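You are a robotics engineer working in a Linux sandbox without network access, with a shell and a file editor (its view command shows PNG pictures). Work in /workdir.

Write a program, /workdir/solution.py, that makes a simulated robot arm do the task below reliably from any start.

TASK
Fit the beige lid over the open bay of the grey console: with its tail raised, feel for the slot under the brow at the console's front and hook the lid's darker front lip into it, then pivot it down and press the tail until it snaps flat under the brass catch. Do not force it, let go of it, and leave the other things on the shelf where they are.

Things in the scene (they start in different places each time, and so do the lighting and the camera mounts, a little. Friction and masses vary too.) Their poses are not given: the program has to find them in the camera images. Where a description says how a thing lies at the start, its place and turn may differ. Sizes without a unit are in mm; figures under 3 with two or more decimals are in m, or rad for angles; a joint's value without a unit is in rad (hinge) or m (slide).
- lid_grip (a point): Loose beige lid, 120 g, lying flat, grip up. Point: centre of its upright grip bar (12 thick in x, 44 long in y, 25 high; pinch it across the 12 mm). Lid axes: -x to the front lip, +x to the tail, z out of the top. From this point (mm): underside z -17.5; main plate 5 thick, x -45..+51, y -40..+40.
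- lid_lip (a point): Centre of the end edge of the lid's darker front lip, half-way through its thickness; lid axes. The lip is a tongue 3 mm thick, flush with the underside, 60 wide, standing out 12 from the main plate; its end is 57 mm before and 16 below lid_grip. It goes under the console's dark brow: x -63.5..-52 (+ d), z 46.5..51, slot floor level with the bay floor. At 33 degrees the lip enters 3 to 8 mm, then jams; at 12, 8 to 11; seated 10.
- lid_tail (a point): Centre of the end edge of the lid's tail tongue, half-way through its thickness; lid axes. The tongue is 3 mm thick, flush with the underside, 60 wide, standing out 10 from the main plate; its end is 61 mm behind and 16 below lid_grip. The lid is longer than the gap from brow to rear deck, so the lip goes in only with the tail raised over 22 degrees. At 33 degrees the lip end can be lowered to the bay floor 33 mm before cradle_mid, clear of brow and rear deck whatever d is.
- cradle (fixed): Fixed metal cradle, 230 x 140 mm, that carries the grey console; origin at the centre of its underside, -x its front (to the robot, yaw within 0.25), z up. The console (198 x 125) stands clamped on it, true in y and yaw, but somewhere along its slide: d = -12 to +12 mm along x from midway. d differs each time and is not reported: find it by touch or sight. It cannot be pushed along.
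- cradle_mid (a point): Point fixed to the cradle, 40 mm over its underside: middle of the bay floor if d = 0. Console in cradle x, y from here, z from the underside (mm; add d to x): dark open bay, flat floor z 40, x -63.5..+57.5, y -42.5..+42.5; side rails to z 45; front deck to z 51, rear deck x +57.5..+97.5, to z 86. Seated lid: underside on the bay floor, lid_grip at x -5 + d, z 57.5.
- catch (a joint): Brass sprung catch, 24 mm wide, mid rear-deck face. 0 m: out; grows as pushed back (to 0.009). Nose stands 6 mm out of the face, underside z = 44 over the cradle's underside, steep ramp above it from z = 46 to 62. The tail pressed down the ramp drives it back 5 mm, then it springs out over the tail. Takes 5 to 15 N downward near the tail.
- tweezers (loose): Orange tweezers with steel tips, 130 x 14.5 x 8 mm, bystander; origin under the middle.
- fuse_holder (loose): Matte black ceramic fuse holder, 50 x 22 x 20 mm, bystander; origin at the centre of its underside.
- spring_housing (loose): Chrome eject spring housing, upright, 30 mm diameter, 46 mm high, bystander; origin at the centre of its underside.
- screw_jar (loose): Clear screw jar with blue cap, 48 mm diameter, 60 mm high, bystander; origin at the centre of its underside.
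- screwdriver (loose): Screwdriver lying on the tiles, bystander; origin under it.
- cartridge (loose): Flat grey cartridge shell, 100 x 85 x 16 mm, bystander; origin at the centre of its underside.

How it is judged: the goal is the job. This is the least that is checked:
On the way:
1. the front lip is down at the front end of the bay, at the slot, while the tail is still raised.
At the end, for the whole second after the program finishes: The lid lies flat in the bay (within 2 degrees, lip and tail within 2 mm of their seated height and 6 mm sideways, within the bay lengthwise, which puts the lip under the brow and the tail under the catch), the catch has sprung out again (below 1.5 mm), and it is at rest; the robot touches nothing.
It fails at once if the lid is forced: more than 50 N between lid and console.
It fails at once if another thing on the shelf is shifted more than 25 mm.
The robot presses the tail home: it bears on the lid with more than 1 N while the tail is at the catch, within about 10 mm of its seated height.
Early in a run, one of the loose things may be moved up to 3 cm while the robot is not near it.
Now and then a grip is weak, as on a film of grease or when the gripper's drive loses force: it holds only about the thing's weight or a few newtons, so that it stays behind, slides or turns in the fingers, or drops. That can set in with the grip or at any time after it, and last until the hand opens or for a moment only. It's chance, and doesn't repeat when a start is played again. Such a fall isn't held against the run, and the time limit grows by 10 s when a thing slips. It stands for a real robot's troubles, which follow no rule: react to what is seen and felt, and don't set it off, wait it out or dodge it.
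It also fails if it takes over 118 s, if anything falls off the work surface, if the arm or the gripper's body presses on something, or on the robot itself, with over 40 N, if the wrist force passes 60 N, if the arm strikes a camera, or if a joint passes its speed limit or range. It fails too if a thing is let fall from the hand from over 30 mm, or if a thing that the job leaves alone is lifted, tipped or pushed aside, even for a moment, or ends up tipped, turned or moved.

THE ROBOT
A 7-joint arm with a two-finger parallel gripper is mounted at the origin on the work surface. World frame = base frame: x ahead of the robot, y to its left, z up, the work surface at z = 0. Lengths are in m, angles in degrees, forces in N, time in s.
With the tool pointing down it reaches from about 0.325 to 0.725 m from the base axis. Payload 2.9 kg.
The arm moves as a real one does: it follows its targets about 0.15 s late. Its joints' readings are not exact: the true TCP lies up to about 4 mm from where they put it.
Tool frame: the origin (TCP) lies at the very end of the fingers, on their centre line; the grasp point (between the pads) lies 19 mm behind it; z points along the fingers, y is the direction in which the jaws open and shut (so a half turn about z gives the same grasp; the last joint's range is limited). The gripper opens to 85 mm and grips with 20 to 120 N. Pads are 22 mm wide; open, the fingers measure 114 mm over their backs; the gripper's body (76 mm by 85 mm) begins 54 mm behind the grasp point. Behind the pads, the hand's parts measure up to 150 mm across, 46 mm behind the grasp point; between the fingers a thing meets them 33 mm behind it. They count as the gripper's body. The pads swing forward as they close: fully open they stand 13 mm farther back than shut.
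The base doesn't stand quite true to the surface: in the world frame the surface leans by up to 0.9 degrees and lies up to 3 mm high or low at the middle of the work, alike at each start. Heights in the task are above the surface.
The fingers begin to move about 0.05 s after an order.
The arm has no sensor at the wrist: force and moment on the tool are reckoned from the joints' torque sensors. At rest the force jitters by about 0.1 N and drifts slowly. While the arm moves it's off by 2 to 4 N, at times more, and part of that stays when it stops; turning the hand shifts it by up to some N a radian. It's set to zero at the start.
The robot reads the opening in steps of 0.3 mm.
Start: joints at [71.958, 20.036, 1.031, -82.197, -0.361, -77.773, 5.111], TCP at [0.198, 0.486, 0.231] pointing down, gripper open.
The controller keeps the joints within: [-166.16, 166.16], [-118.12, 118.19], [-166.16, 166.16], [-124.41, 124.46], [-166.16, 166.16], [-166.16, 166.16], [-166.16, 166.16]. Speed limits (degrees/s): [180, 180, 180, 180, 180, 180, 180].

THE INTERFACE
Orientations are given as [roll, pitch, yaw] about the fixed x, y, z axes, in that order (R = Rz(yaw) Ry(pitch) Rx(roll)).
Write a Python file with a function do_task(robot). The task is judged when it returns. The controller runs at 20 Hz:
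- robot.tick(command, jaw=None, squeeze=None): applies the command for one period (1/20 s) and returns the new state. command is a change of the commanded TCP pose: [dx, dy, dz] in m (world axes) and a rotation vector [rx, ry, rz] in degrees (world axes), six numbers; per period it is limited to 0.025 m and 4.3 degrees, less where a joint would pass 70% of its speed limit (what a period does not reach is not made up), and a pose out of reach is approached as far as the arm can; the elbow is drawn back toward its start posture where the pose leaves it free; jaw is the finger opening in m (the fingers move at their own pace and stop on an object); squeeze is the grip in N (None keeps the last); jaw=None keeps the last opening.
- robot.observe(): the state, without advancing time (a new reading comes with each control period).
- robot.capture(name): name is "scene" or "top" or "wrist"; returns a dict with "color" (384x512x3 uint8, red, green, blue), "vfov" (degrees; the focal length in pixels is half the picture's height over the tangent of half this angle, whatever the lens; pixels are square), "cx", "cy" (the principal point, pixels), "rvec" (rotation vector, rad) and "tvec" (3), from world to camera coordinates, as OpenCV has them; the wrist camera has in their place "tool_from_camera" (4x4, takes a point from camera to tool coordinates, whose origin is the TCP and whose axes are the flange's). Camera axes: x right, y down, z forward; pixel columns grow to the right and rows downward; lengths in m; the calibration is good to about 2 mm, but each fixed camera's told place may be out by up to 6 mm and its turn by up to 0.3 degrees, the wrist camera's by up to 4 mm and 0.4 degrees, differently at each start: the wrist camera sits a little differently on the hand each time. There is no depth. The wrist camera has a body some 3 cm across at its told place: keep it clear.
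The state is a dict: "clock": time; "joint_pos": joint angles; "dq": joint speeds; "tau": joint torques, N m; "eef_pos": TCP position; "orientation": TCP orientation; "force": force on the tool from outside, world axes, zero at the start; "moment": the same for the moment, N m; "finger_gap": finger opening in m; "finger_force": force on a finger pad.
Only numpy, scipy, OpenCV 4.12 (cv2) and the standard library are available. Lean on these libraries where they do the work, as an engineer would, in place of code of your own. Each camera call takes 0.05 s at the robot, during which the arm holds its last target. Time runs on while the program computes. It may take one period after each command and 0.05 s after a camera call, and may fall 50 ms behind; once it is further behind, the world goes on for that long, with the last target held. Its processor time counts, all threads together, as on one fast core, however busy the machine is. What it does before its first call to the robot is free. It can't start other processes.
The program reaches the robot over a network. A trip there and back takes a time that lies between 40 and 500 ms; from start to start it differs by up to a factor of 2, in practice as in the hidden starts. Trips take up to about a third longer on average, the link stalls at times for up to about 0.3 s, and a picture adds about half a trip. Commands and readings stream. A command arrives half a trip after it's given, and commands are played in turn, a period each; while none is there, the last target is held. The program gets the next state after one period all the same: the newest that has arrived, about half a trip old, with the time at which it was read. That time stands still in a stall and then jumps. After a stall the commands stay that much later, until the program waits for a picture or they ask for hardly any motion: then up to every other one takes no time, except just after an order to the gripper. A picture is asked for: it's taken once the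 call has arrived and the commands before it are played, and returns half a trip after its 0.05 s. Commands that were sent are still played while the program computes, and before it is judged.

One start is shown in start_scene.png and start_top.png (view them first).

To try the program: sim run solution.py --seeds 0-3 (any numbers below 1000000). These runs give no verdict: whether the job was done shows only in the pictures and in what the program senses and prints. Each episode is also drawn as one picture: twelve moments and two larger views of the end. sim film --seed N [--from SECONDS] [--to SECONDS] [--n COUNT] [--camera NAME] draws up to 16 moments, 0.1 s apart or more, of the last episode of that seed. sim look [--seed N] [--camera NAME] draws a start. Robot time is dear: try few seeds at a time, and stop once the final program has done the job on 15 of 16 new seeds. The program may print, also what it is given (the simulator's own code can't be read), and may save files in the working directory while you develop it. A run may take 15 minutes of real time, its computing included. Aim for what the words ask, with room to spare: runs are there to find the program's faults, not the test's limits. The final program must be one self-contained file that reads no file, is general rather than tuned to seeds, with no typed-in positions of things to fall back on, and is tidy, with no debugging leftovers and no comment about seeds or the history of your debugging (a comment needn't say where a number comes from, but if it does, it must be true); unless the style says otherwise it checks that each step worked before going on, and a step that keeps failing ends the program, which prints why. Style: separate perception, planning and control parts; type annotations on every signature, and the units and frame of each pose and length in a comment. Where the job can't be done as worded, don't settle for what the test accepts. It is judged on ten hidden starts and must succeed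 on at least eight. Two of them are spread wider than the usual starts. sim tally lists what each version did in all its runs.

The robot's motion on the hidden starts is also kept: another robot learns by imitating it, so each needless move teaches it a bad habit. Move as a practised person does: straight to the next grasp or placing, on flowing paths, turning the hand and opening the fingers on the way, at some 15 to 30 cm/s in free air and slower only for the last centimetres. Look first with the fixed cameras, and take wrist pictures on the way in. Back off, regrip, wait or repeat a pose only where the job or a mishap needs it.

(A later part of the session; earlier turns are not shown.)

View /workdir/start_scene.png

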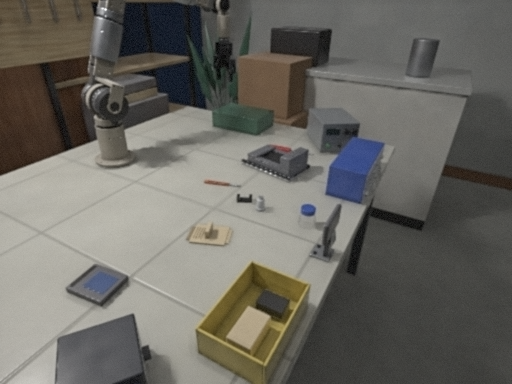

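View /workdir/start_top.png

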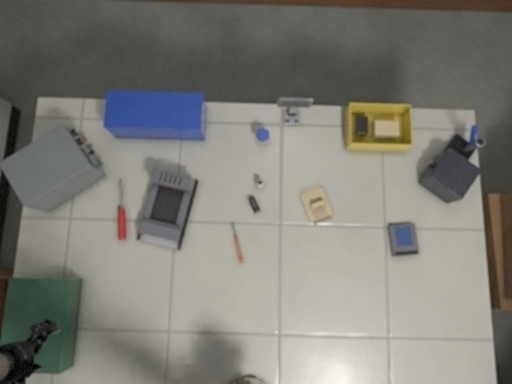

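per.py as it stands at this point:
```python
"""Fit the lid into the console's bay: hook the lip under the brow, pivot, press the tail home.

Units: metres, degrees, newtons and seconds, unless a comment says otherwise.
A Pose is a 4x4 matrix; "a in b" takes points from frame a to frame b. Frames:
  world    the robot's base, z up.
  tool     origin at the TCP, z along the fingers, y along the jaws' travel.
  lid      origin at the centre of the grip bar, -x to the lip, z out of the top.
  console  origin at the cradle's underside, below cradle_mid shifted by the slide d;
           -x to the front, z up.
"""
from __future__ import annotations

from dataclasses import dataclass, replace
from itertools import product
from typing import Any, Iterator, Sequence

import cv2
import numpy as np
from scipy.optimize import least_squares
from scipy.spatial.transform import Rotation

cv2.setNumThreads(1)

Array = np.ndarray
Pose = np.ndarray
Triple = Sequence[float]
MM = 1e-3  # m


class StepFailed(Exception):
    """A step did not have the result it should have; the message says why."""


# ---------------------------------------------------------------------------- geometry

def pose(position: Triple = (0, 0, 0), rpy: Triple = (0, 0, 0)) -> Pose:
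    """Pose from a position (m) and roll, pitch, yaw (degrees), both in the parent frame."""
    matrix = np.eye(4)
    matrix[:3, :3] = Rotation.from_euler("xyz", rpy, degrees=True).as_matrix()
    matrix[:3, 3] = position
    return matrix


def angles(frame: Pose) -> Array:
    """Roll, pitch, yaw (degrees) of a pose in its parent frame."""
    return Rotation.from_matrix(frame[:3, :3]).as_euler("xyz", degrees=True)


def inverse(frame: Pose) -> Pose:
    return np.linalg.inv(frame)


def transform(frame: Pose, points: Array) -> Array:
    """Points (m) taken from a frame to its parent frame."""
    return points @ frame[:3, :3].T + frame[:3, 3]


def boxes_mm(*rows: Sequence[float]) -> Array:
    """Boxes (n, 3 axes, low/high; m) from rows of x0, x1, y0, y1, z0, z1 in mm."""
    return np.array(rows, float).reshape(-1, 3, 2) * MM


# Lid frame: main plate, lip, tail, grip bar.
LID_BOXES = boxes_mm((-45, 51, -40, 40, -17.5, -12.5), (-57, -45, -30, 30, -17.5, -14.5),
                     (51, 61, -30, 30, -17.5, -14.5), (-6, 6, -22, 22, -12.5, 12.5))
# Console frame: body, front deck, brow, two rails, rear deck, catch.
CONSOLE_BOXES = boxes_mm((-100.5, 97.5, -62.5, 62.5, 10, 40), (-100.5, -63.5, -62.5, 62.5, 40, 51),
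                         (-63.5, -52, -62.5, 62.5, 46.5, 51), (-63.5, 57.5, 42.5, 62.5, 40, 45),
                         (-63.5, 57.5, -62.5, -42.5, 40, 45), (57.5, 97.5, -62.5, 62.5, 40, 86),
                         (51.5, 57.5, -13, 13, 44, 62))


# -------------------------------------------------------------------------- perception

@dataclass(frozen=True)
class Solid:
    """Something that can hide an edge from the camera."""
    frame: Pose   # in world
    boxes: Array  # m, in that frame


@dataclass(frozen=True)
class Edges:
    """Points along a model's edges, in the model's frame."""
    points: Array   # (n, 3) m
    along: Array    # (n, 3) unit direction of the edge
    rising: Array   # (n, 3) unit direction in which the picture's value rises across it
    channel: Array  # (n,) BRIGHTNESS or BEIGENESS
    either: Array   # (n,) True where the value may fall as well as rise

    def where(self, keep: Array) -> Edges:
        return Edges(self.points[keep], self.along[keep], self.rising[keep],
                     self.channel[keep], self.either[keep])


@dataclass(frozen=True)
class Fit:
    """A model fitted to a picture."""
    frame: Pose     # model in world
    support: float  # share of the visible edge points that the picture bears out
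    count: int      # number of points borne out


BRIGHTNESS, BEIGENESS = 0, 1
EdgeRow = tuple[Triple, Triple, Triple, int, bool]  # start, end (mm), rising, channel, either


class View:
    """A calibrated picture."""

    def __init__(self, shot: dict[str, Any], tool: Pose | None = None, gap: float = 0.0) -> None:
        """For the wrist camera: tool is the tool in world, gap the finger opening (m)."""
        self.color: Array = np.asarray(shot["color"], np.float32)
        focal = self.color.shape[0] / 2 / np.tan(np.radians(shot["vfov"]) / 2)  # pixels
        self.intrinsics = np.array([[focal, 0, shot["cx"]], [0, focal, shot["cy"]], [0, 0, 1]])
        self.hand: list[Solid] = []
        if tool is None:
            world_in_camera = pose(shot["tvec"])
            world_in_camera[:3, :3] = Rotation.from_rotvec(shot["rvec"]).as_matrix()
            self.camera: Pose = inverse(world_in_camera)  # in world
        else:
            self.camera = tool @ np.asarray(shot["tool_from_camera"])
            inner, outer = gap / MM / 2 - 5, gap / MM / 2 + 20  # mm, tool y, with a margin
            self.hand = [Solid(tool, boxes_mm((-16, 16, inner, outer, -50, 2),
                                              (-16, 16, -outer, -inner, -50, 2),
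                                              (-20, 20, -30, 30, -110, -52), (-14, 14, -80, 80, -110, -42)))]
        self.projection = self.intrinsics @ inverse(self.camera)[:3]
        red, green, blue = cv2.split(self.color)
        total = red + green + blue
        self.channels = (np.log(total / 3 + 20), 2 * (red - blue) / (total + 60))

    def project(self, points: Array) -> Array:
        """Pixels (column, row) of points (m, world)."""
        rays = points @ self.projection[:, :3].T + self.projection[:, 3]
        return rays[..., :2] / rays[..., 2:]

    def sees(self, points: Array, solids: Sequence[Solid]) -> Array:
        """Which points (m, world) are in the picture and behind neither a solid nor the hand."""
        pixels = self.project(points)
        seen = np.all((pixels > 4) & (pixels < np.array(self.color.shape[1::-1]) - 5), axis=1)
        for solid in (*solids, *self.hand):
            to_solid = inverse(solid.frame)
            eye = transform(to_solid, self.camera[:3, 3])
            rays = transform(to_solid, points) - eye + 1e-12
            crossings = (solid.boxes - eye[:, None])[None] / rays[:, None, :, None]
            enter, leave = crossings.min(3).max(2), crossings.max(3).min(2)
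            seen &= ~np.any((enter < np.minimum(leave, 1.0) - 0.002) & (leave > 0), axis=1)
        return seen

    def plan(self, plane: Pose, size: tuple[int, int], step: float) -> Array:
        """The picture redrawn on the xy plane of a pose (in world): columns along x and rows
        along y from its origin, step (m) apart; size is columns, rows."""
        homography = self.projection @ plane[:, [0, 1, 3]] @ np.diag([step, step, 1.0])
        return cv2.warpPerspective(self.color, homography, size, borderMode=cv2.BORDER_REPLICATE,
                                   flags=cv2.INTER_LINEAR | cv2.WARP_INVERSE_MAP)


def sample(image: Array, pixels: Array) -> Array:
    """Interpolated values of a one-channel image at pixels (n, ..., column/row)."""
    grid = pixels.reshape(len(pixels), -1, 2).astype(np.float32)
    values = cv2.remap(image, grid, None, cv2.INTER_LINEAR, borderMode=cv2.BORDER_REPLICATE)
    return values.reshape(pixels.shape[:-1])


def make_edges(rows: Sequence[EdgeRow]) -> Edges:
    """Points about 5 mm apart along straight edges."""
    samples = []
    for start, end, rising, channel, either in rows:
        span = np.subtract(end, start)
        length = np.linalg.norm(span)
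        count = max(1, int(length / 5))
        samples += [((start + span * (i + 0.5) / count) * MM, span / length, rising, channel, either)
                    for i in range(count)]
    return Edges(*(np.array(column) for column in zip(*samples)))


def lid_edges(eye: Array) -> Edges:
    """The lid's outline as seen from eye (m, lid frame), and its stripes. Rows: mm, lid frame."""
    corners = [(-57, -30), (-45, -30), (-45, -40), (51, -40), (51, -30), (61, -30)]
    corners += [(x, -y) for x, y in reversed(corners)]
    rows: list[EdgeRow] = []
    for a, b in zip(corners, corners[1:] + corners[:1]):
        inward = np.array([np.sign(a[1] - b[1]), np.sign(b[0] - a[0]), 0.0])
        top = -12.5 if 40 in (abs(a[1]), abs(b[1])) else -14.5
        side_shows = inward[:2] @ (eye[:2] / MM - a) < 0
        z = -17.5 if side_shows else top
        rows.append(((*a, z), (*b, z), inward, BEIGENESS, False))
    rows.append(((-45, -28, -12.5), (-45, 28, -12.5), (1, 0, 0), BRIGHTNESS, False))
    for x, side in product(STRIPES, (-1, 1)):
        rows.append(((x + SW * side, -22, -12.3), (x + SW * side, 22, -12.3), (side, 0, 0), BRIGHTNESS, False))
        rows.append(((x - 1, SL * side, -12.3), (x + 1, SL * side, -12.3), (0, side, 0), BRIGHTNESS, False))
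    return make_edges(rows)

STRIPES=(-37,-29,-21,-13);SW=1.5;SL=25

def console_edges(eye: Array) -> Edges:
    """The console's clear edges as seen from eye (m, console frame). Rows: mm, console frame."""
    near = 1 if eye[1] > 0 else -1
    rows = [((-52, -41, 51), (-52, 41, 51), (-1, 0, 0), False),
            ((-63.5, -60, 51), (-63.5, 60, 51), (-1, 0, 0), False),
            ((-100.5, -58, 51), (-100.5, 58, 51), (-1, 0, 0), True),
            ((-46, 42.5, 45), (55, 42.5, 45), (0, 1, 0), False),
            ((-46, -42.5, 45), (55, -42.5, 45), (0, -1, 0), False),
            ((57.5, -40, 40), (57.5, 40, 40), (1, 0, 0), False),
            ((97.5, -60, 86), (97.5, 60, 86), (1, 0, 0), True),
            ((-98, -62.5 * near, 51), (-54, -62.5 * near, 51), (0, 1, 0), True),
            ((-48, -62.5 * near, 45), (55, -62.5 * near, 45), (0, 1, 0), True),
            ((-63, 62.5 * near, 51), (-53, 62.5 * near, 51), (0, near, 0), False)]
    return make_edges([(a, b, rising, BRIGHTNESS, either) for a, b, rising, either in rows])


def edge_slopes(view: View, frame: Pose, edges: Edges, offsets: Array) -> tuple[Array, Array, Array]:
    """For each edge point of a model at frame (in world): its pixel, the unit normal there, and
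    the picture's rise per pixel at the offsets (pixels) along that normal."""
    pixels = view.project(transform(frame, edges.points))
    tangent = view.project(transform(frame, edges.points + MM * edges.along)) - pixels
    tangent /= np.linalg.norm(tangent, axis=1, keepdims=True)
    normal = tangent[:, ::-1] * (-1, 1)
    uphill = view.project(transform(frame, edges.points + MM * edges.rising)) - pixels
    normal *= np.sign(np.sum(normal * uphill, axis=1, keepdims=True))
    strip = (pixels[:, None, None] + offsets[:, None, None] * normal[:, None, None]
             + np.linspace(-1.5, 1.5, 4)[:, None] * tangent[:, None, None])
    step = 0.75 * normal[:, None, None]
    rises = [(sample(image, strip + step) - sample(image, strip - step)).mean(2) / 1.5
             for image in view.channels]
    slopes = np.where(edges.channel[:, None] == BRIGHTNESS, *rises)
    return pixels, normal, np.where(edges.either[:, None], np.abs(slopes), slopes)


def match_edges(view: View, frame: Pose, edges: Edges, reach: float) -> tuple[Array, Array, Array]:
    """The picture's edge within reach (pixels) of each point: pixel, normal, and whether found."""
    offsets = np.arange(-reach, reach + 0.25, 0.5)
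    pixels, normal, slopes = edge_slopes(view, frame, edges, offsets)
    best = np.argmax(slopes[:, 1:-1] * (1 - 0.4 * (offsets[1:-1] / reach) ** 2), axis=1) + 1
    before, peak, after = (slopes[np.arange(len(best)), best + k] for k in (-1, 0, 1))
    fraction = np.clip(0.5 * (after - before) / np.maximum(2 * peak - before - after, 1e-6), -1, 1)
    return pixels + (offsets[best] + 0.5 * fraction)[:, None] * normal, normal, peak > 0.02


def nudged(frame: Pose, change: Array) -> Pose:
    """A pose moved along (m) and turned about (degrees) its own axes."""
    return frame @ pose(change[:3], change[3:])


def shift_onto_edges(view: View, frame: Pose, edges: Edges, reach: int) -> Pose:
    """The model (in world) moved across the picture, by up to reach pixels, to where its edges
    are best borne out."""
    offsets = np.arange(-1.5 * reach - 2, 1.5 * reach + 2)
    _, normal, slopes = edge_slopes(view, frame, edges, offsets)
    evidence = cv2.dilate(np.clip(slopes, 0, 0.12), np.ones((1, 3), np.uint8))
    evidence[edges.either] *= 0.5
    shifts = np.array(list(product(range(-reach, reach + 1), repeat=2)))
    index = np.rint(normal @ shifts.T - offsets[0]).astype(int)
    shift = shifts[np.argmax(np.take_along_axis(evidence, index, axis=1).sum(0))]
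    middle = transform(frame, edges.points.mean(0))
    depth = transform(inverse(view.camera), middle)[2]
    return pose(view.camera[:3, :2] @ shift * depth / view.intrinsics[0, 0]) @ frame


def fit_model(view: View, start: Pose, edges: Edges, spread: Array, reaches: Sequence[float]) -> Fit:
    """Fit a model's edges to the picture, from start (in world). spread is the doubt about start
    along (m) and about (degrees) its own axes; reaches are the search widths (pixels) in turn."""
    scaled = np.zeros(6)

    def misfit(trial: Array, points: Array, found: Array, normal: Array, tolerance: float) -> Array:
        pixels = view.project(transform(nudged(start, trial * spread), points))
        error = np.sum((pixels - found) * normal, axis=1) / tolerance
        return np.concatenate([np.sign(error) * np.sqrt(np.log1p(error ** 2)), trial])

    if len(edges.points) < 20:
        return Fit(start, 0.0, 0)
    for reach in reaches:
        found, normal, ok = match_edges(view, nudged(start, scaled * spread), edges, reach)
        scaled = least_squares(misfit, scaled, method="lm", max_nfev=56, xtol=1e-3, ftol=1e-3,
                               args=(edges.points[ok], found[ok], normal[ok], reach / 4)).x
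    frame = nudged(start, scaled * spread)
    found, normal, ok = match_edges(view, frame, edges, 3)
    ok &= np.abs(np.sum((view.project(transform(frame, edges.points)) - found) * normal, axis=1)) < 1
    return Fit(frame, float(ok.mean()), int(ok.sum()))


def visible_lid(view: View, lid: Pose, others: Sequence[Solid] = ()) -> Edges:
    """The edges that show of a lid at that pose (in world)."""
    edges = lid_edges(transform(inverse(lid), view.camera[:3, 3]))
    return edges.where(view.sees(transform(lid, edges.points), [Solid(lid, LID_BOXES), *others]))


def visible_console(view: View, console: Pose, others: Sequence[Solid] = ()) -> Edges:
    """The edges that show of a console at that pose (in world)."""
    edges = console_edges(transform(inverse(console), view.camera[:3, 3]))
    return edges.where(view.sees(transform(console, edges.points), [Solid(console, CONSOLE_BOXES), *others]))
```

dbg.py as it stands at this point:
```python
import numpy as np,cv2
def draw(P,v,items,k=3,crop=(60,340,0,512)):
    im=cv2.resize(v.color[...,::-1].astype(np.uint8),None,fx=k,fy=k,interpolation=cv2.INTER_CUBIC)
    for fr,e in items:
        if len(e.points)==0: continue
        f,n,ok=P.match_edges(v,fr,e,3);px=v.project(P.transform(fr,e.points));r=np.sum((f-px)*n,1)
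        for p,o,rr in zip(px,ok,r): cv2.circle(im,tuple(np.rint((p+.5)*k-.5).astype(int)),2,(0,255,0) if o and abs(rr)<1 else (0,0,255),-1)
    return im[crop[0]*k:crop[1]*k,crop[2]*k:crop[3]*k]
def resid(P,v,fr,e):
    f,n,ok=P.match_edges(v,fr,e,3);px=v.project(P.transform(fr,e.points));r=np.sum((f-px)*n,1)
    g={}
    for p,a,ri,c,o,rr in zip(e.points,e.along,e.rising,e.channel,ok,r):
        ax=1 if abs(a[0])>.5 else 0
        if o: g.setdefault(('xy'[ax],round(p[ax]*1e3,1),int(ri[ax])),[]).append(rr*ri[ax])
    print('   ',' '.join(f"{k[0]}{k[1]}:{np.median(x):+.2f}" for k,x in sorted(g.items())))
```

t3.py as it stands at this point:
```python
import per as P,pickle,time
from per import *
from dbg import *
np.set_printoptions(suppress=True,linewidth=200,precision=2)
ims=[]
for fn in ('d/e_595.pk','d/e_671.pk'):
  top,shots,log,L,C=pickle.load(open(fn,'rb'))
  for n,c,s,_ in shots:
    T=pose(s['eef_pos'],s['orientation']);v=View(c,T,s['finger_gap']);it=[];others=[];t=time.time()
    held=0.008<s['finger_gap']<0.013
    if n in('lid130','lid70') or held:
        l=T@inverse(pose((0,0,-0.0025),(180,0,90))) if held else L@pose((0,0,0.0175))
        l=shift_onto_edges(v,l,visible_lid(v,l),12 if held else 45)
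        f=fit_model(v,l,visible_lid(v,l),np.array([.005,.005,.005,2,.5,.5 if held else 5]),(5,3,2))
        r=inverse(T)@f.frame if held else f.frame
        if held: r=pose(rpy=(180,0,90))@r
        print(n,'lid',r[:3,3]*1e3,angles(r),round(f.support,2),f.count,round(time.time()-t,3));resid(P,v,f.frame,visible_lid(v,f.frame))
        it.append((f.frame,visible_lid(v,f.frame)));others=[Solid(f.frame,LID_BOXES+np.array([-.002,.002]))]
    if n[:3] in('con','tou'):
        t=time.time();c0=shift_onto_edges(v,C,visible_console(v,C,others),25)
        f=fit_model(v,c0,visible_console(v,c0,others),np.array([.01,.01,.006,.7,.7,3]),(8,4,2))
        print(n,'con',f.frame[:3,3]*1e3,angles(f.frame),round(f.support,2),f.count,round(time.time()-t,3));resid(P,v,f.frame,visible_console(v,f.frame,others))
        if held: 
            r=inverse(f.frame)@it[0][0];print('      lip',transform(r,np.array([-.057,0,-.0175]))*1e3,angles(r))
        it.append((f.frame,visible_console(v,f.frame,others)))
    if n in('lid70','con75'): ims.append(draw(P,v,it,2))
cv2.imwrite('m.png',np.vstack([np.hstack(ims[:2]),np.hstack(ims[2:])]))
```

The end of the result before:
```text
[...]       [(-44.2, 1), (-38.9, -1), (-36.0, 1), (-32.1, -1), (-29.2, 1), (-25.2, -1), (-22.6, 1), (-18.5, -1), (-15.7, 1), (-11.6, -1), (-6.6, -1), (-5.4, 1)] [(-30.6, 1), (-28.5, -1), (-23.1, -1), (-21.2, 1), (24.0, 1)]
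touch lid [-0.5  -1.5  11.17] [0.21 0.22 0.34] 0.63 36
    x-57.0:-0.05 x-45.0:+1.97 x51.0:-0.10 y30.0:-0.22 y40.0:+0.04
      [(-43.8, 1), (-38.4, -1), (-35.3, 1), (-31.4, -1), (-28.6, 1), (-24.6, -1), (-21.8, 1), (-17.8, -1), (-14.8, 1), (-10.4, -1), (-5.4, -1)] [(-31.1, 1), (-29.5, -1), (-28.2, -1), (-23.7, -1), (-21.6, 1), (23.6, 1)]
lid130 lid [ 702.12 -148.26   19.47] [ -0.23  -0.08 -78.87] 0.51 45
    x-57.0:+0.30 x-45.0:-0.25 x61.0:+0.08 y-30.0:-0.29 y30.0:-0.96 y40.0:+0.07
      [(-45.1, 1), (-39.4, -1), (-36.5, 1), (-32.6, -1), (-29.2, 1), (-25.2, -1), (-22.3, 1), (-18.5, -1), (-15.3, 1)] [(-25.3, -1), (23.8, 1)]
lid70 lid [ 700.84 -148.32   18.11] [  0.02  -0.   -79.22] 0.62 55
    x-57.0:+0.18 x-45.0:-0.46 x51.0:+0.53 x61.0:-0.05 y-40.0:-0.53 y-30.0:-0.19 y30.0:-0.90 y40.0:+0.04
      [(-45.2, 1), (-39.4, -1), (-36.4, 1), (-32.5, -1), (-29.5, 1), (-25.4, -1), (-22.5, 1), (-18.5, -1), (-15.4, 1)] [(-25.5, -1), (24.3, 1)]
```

```bash
cd /workdir; cat > t5.py <<'E'
from per import *
import pickle
a=pickle.load(open('d/e_595.pk','rb'))[1];b=pickle.load(open('d/e_671.pk','rb'))[1]
rows=[]
for s,r in ((a[6],(170,320,180,410)),(b[1],(100,250,200,430))):
    v=View(s[1],np.eye(4));z=lambda im:cv2.resize(np.clip(im[r[0]:r[1],r[2]:r[3]],0,255).astype('u1'),None,fx=4,fy=4,interpolation=0)
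    rows.append(np.hstack([z(v.color.mean(2)),z(v.channels[1]*700+60)]))
cv2.imwrite('m.png',np.vstack(rows))
E
python3 t5.py
```

View /workdir/m.png

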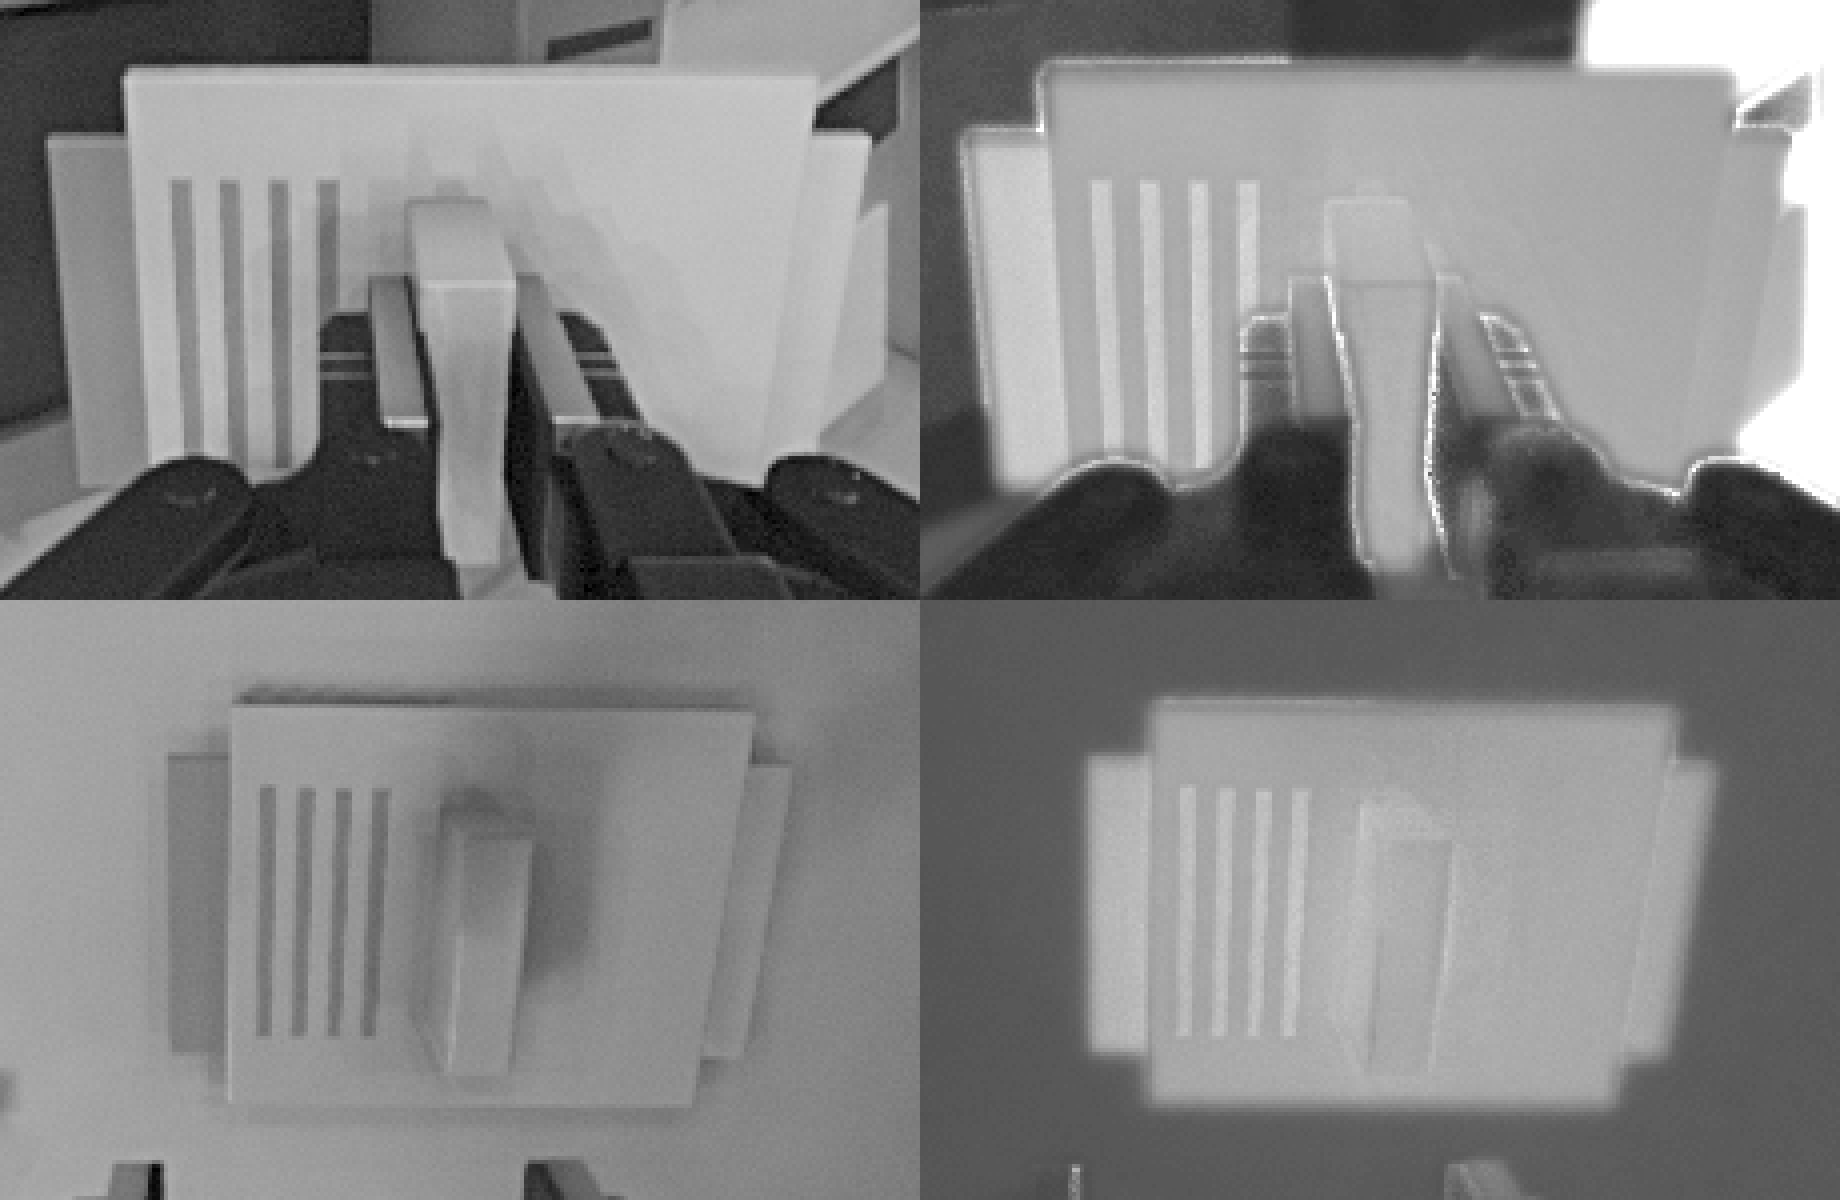

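```bash
cd /workdir; python3 - <<'E'
s=open('per.py').read()
def R(a,b):
    global s
    assert a in s,a
    s=s.replace(a,b)
R('''    rising: Array   # (n, 3) unit direction in which the picture's value rises across it
    channel: Array  # (n,) BRIGHTNESS or BEIGENESS
    either: Array   # (n,) True where the value may fall as well as rise
''','''    rising: Array   # (n, 3) unit direction across the edge, to its brighter side
    either: Array   # (n,) True where either side may be the brighter one
''')
R('''self.rising[keep],
                     self.channel[keep], self.either[keep])''','self.rising[keep], self.either[keep])')
R('''BRIGHTNESS, BEIGENESS = 0, 1
EdgeRow = tuple[Triple, Triple, Triple, int, bool]  # start, end (mm), rising, channel, either''','EdgeRow = tuple[Triple, Triple, Triple, bool]  # start, end (mm, model frame), rising, either')
R('''        red, green, blue = cv2.split(self.color)
        total = red + green + blue
        self.channels = (np.log(total / 3 + 20), 2 * (red - blue) / (total + 60))
''','''        self.brightness = cv2.cvtColor(self.color, cv2.COLOR_RGB2GRAY) / 128
        self.warmth = (self.color[..., 0] - self.color[..., 2]) / 128
''')
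R('rising, channel, either in rows','rising, either in rows');R('rising, channel, either)','rising, either)')
R('BEIGENESS, False','True');R('BRIGHTNESS, False','False')
R('[(a, b, rising, BRIGHTNESS, either) for a, b, rising, either in rows]','rows')
R('''    rises = [(sample(image, strip + step) - sample(image, strip - step)).mean(2) / 1.5
             for image in view.channels]
    slopes = np.where(edges.channel[:, None] == BRIGHTNESS, *rises)
    return pixels, normal, np.where(edges.either[:, None], np.abs(slopes), slopes)
''','''    light, warm = ((sample(image, strip + step) - sample(image, strip - step)).mean(2) / 1.5
                   for image in (view.brightness, view.warmth))
    return pixels, normal, np.where(edges.either[:, None], np.hypot(light, warm), light)
''')
R('(-37,-29,-21,-13)','(-38,-31,-24,-17)')
open('per.py','w').write(s)
E
sed -i 's/e.rising,e.channel/e.rising,e.either/' dbg.py; sed -i 's/(0,0,-0.0025)/(0,0,0.004)/; s/(5,3,2))/(8,4,2))/; s/.005,2,.5/.008,2,.5/' t3.py; python3 t3.py
```

View /workdir/m.png

```text
lid130 lid [590.41 218.38  19.95] [  2.03   0.13 -58.76] 0.99 154 0.142
    x-57.0:-0.04 x-45.0:-0.29 x-39.5:+0.03 x-36.5:-0.03 x-32.5:+0.10 x-29.5:-0.04 x-25.5:+0.27 x-22.5:-0.07 x-18.5:+0.09 x-15.5:+0.14 x51.0:+0.27 x61.0:-0.03 y-40.0:-0.02 y-30.0:+0.02 y-25.0:+0.44 y25.0:+0.77 y30.0:+0.78 y40.0:-0.16
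lid70 lid [590.09 216.65  19.22] [  2.2    0.48 -58.72] 0.95 110 0.101
    x-57.0:-0.08 x-45.0:-0.39 x-39.5:-0.05 x-36.5:+0.09 x-32.5:+0.12 x-29.5:+0.12 x-25.5:+0.22 x-22.5:-0.17 x-18.5:+0.14 x-15.5:+0.11 x51.0:+0.07 x61.0:-0.17 y-40.0:+0.01 y-25.0:+0.16 y25.0:+1.41 y30.0:+0.93 y40.0:-0.06
closed lid [ 0.64 -5.72  6.78] [1.55 0.61 0.06] 0.95 87 0.036
    x-57.0:-0.05 x-45.0:-0.40 x-39.5:+0.02 x-36.5:+0.17 x-32.5:+0.16 x-29.5:+0.09 x51.0:+0.23 x61.0:-0.06 y25.0:+2.36 y30.0:+0.36 y40.0:-0.07
lifted lid [ 0.63 -5.65  6.94] [1.17 0.27 0.16] 0.93 86 0.032
    x-57.0:+0.02 x-45.0:-0.42 x-39.5:+0.03 x-36.5:+0.11 x-32.5:+0.15 x-29.5:+0.07 x51.0:-0.04 x61.0:-0.07 y25.0:+2.62 y30.0:+1.38 y40.0:-0.07
con130 lid [ 0.46 -3.73  7.25] [1.38 0.41 0.13] 0.96 89 0.032
    x-57.0:+0.01 x-45.0:-0.05 x-39.5:-0.06 x-36.5:+0.14 x-32.5:+0.09 x-29.5:-0.01 x-25.5:+0.33 x-22.5:-0.07 x-18.5:+0.07 x-15.5:+0.10 x51.0:+0.02 x61.0:-0.06 y25.0:-0.53 y30.0:-1.05 y40.0:+0.09
con130 con [ 634.16 -259.49   -2.46] [ -0.26  -1.36 -14.16] 0.97 106 0.041
    x-100.5:+0.14 x-63.5:-0.88 x-52.0:+0.12 x57.5:-0.12 x97.5:+0.10 y-62.5:-0.20 y-42.5:-0.14 y42.5:+0.03 y62.5:+0.27
      lip [-33.11   9.07 138.05] [  1.46 -28.3   -0.5 ]
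con75 lid [-1.5  -7.99 -6.93] [ 0.07  1.11 -0.1 ] 0.58 54 0.027
    x-57.0:-2.48 x-45.0:-0.82 x-39.5:+0.02 x-36.5:+0.57 x-32.5:+1.14 x-29.5:+1.44 x-25.5:+2.38 x-22.5:+2.50 x-18.5:+3.00 x-15.5:+3.00 x61.0:-0.15 y25.0:-3.00 y30.0:-1.60 y40.0:+0.03
con75 con [ 634.37 -255.41   -3.25] [ -0.06  -0.99 -13.82] 0.79 65 0.019
    x-100.5:+0.05 x-63.5:-1.11 x-52.0:+0.20 x57.5:+0.09 x97.5:-0.07 y42.5:-0.01 y62.5:+0.72
      lip [-23.89  -1.04  71.25] [  0.03 -31.04  -1.18]
con55 lid [ 0.48 -3.66  7.49] [1.41 0.55 0.07] 0.96 89 0.017
    x-57.0:-0.08 x-45.0:+0.02 x-39.5:-0.01 x-36.5:+0.11 x-32.5:+0.09 x-29.5:+0.04 x-25.5:+0.26 x-22.5:-0.19 x-18.5:+0.17 x-15.5:-0.07 x51.0:-0.12 x61.0:-0.01 y25.0:-0.73 y30.0:-1.11 y40.0:+0.10
con55 con [ 634.88 -256.66   -2.11] [ -0.19  -0.97 -13.88] 0.81 59 0.022
    x-100.5:+0.04 x-63.5:-1.25 x-52.0:+0.18 x57.5:+0.11 x97.5:-0.10 y42.5:-0.01 y62.5:+0.48
      lip [-31.61   4.67  62.07] [  1.41 -31.52  -1.01]
touch lid [ 0.38 -3.84  7.34] [1.32 1.41 0.15] 0.97 90 0.02
    x-57.0:-0.14 x-45.0:+0.02 x-39.5:-0.00 x-36.5:+0.14 x-32.5:+0.19 x-29.5:-0.00 x-25.5:+0.26 x-22.5:-0.13 x-18.5:+0.04 x-15.5:+0.28 x51.0:+0.27 x61.0:-0.12 y25.0:-0.69 y30.0:-1.27 y40.0:+0.09
touch con [ 635.31 -256.49   -1.42] [ -0.01  -0.82 -13.87] 0.79 50 0.021
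    x-100.5:+0.03 x-63.5:-1.43 x-52.0:+0.18 x57.5:+0.35 x97.5:-0.03 y42.5:-0.00 y62.5:+2.09
      lip [-29.52   3.42  41.12] [  0.88 -31.39  -0.65]
lid130 lid [ 700.33 -148.81   16.79] [ -0.15   0.48 -79.31] 1.0 161 0.076
    x-57.0:-0.06 x-45.0:-0.32 x-39.5:+0.01 x-36.5:+0.06 x-32.5:+0.11 x-29.5:+0.11 x-25.5:+0.19 x-22.5:+0.05 x-18.5:+0.04 x-15.5:+0.20 x51.0:+0.24 x61.0:-0.10 y-40.0:-0.09 y-30.0:+0.33 y-25.0:+0.21 y25.0:+0.08 y30.0:+0.19 y40.0:-0.02
lid70 lid [ 699.4  -148.82   16.33] [  0.66   0.63 -79.31] 1.0 161 0.046
    x-57.0:-0.07 x-45.0:-0.43 x-39.5:+0.04 x-36.5:-0.00 x-32.5:+0.10 x-29.5:+0.07 x-25.5:+0.28 x-22.5:+0.02 x-18.5:+0.10 x-15.5:+0.12 x51.0:+0.22 x61.0:-0.08 y-40.0:-0.14 y-30.0:+0.38 y-25.0:+0.11 y25.0:+0.39 y30.0:+0.35 y40.0:-0.09
con130 con [644.27 128.15  -1.7 ] [-0.13 -1.29 12.68] 0.88 130 0.027
    x-100.5:+0.19 x-63.5:-1.00 x-52.0:-0.01 x57.5:-0.05 x97.5:+0.02 y-62.5:-0.07 y-42.5:+0.05 y42.5:+0.02 y62.5:+0.41
con75 con [635.29 129.79   6.85] [ 0.72  3.82 12.62] 0.85 84 0.026
    x-100.5:-0.09 x-63.5:+0.10 x-52.0:+0.10 x57.5:+0.67 x97.5:-0.15 y-42.5:+1.45 y42.5:-0.53 y62.5:+0.37
con55 con [644.92 128.81   0.17] [ 0.42 -1.46 12.75] 0.79 67 0.023
    x-100.5:+0.07 x-63.5:-1.21 x-52.0:+0.14 x57.5:-0.04 x97.5:-0.05 y42.5:-0.02 y62.5:+0.88
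touch con [639.44 129.57   5.03] [ 0.17  1.31 12.03] 0.94 68 0.021
    x-100.5:-0.06 x-63.5:-0.38 x-52.0:+0.41 x57.5:+0.34 x97.5:-0.15 y42.5:-0.05 y62.5:+0.48
```

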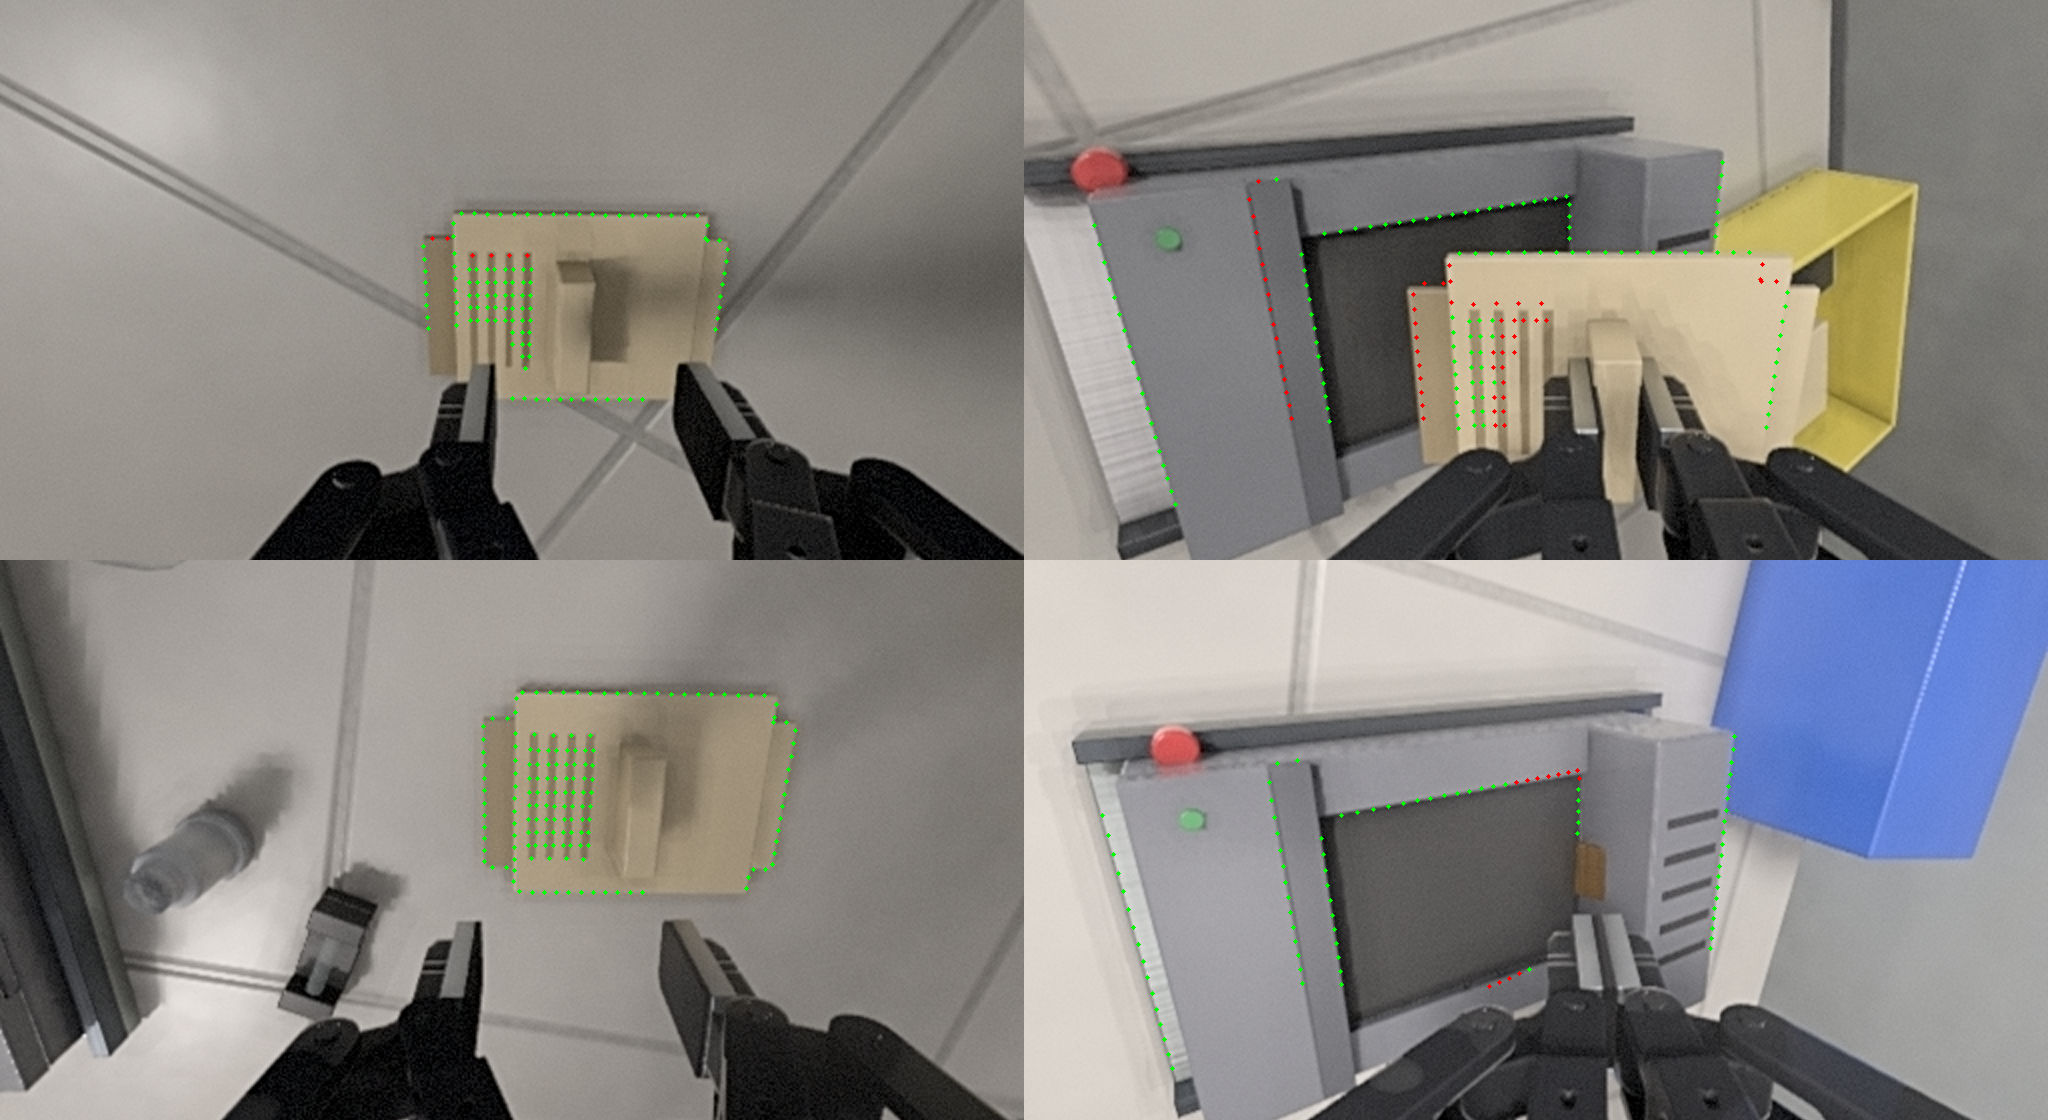

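```bash
cd /workdir; cat > t6.py <<'E'
from per import *
import pickle
np.set_printoptions(suppress=True,linewidth=200,precision=2)
a=pickle.load(open('d/e_595.pk','rb'));b=pickle.load(open('d/e_671.pk','rb'))
for name,im in [(s[0],s[1]['color']) for s in a[1][:2]+a[1][5:]+b[1][5:]]+[('top',a[0]['color'])]:
    g=cv2.cvtColor(im,cv2.COLOR_RGB2GRAY);G=cv2.GaussianBlur(g.astype('f'),(0,0),1)
    for l in cv2.createLineSegmentDetector(0,0.5).detect(g)[0][:,0]:
        p,q=l[:2],l[2:];Ln=np.linalg.norm(q-p)
        if Ln<170: continue
        d=(q-p)/Ln;n=np.array([-d[1],d[0]]);t=np.linspace(.05,.95,25);o=np.arange(-2.5,2.6,.1)
        P=p+t[:,None,None,None]*(q-p)+o[None,:,None,None]*n+np.arange(-3,4)[None,None,:,None]*d
        gr=(sample(G,P+.5*n)-sample(G,P-.5*n)).mean(2);gr*=np.sign(gr[:,25].mean());w=np.clip(gr-.5*gr.max(1,keepdims=True),0,None);r=w@o/(w.sum(1)+1e-9)
        c=np.polyfit((t-.5)*Ln,r,2);dist=((p+q)/2-[260,192])@n
        f=280 if name!='top' else 370
        print(name,l.round(),'dist',round(dist),'sag',round(c[0]*(Ln/2)**2,2),'rms',round(np.std(r-np.polyval(c,(t-.5)*Ln)),2),'k1',round(c[0]*f*f/dist,3))
E
python3 t6.py
```

```text
lid130 [220. 200.  26.  93.] dist -26 sag -0.02 rms 0.04 k1 0.006
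lid130 [ 24.  78. 214. 187.] dist 19 sag 0.45 rms 0.07 k1 0.154
lid130 [488.  10. 338. 202.] dist -68 sag 0.47 rms 0.24 k1 -0.037
lid130 [341. 189. 477.   9.] dist 62 sag -0.2 rms 0.07 k1 -0.019
lid70 [211. 224.   1. 112.] dist -51 sag 0.05 rms 0.04 k1 -0.005
lid70 [  1.  96. 205. 210.] dist 42 sag 0.71 rms 0.12 k1 0.096
lid70 [362. 211. 510.  28.] dist 91 sag -0.19 rms 0.07 k1 -0.012
lid70 [508.  46. 383. 199.] dist -99 sag -0.3 rms 0.16 k1 0.024
con130 [385. 187. 211. 185.] dist 6 sag 0.03 rms 0.75 k1 0.053
con130 [ 65. 133. 281. 121.] dist -70 sag -0.47 rms 0.08 k1 0.045
con130 [281. 128.  63. 145.] dist 62 sag -0.61 rms 0.26 k1 -0.064
con130 [ 65. 124. 339.  50.] dist -117 sag -0.11 rms 0.08 k1 0.004
con75 [ 35. 135. 303. 117.] dist -72 sag -0.63 rms 0.07 k1 0.038
con75 [303. 125.  32. 152.] dist 63 sag -1.06 rms 0.42 k1 -0.072
con75 [ 36. 123. 361.  36.] dist -125 sag -0.17 rms 0.08 k1 0.004
con75 [142. 321. 109. 151.] dist -141 sag 0.19 rms 0.03 k1 -0.014
con75 [359.  44. 131. 108.] dist 116 sag 0.3 rms 0.22 k1 0.015
con55 [381. 186. 161. 185.] dist 6 sag -0.37 rms 0.81 k1 -0.386
con55 [ 47. 140. 321. 120.] dist -68 sag -1.09 rms 0.17 k1 0.067
con55 [319. 129.  65. 156.] dist 57 sag -0.07 rms 0.09 k1 -0.006
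con55 [ 37. 128. 379.  34.] dist -121 sag -0.35 rms 0.13 k1 0.007
con55 [151. 335. 118. 159.] dist -133 sag 0.12 rms 0.03 k1 -0.009
con55 [379.  42. 136. 110.] dist 112 sag 0.67 rms 0.13 k1 0.029
touch [ 31. 144. 335. 120.] dist -66 sag -0.78 rms 0.12 k1 0.04
touch [335. 130.  26. 166.] dist 53 sag -1.73 rms 0.62 k1 -0.106
touch [ 67. 347.  15. 181.] dist -230 sag -0.07 rms 0.03 k1 0.003
touch [ 25. 130. 397.  28.] dist -122 sag -0.33 rms 0.09 k1 0.006
touch [149. 337. 118. 167.] dist -135 sag 0.04 rms 0.03 k1 -0.003
touch [321.  53. 113. 111.] dist 117 sag 0.07 rms 0.1 k1 0.004
touch [393.  38. 225.  88.] dist 110 sag 0.09 rms 0.28 k1 0.008
con130 [ 89. 133. 295. 121.] dist -69 sag -0.05 rms 0.13 k1 0.005
con130 [295. 129. 105. 143.] dist 61 sag -0.05 rms 0.13 k1 -0.007
con130 [316. 169. 356.   0.] dist 50 sag 0.26 rms 0.09 k1 0.054
con130 [440.   1. 383. 191.] dist -118 sag 0.06 rms 0.05 k1 -0.004
con130 [510.   1. 442. 197.] dist -174 sag 0.01 rms 0.06 k1 -0.0
con130 [153.  54. 329. 105.] dist -103 sag -0.01 rms 0.06 k1 0.001
con130 [325. 111. 153.  63.] dist 96 sag -0.13 rms 0.1 k1 -0.013
con75 [ 76. 337.  22. 153.] dist -217 sag -0.16 rms 0.41 k1 0.006
con75 [ 27. 147. 317. 125.] dist -63 sag -1.38 rms 0.56 k1 0.081
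con75 [311. 135.  86. 158.] dist 52 sag -0.45 rms 0.13 k1 -0.053
con75 [486.   1. 421. 205.] dist -157 sag 0.09 rms 0.07 k1 -0.004
con75 [437. 167. 490.   1.] dist 161 sag -0.14 rms 0.04 k1 -0.009
con75 [341. 112. 149.  54.] dist 100 sag -0.06 rms 0.11 k1 -0.004
con75 [155.  45. 333. 102.] dist -108 sag -0.03 rms 0.06 k1 0.003
con55 [358. 278. 510. 359.] dist 30 sag 0.11 rms 0.11 k1 0.039
con55 [ 83. 356.  25. 157.] dist -215 sag -1.03 rms 0.45 k1 0.035
con55 [ 31. 152. 337. 126.] dist -59 sag -0.96 rms 0.54 k1 0.054
con55 [325. 137. 103. 163.] dist 47 sag -0.23 rms 0.12 k1 -0.031
con55 [510.  43. 451. 213.] dist -188 sag -0.29 rms 0.04 k1 0.015
con55 [163.  38. 365. 106.] dist -115 sag -0.07 rms 0.06 k1 0.004
con55 [363. 113. 163.  50.] dist 106 sag 0.02 rms 0.11 k1 0.002
touch [353. 275. 510. 359.] dist 30 sag 0.3 rms 0.32 k1 0.098
touch [ 80. 381.  20. 186.] dist -228 sag -0.29 rms 0.22 k1 0.01
touch [363. 139.  53. 184.] dist 38 sag -4.31 rms 0.78 k1 -0.361
touch [ 17. 162. 363. 129.] dist -53 sag -1.76 rms 0.6 k1 0.086
touch [ 28. 191.  78. 359.] dist 222 sag -0.11 rms 0.03 k1 -0.005
touch [174.  29. 387. 106.] dist -124 sag -0.06 rms 0.06 k1 0.003
touch [385. 113. 173.  43.] dist 114 sag -0.02 rms 0.14 k1 -0.001
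top [501. 381. 476. 175.] dist 216 sag -0.24 rms 0.04 k1 -0.014
```

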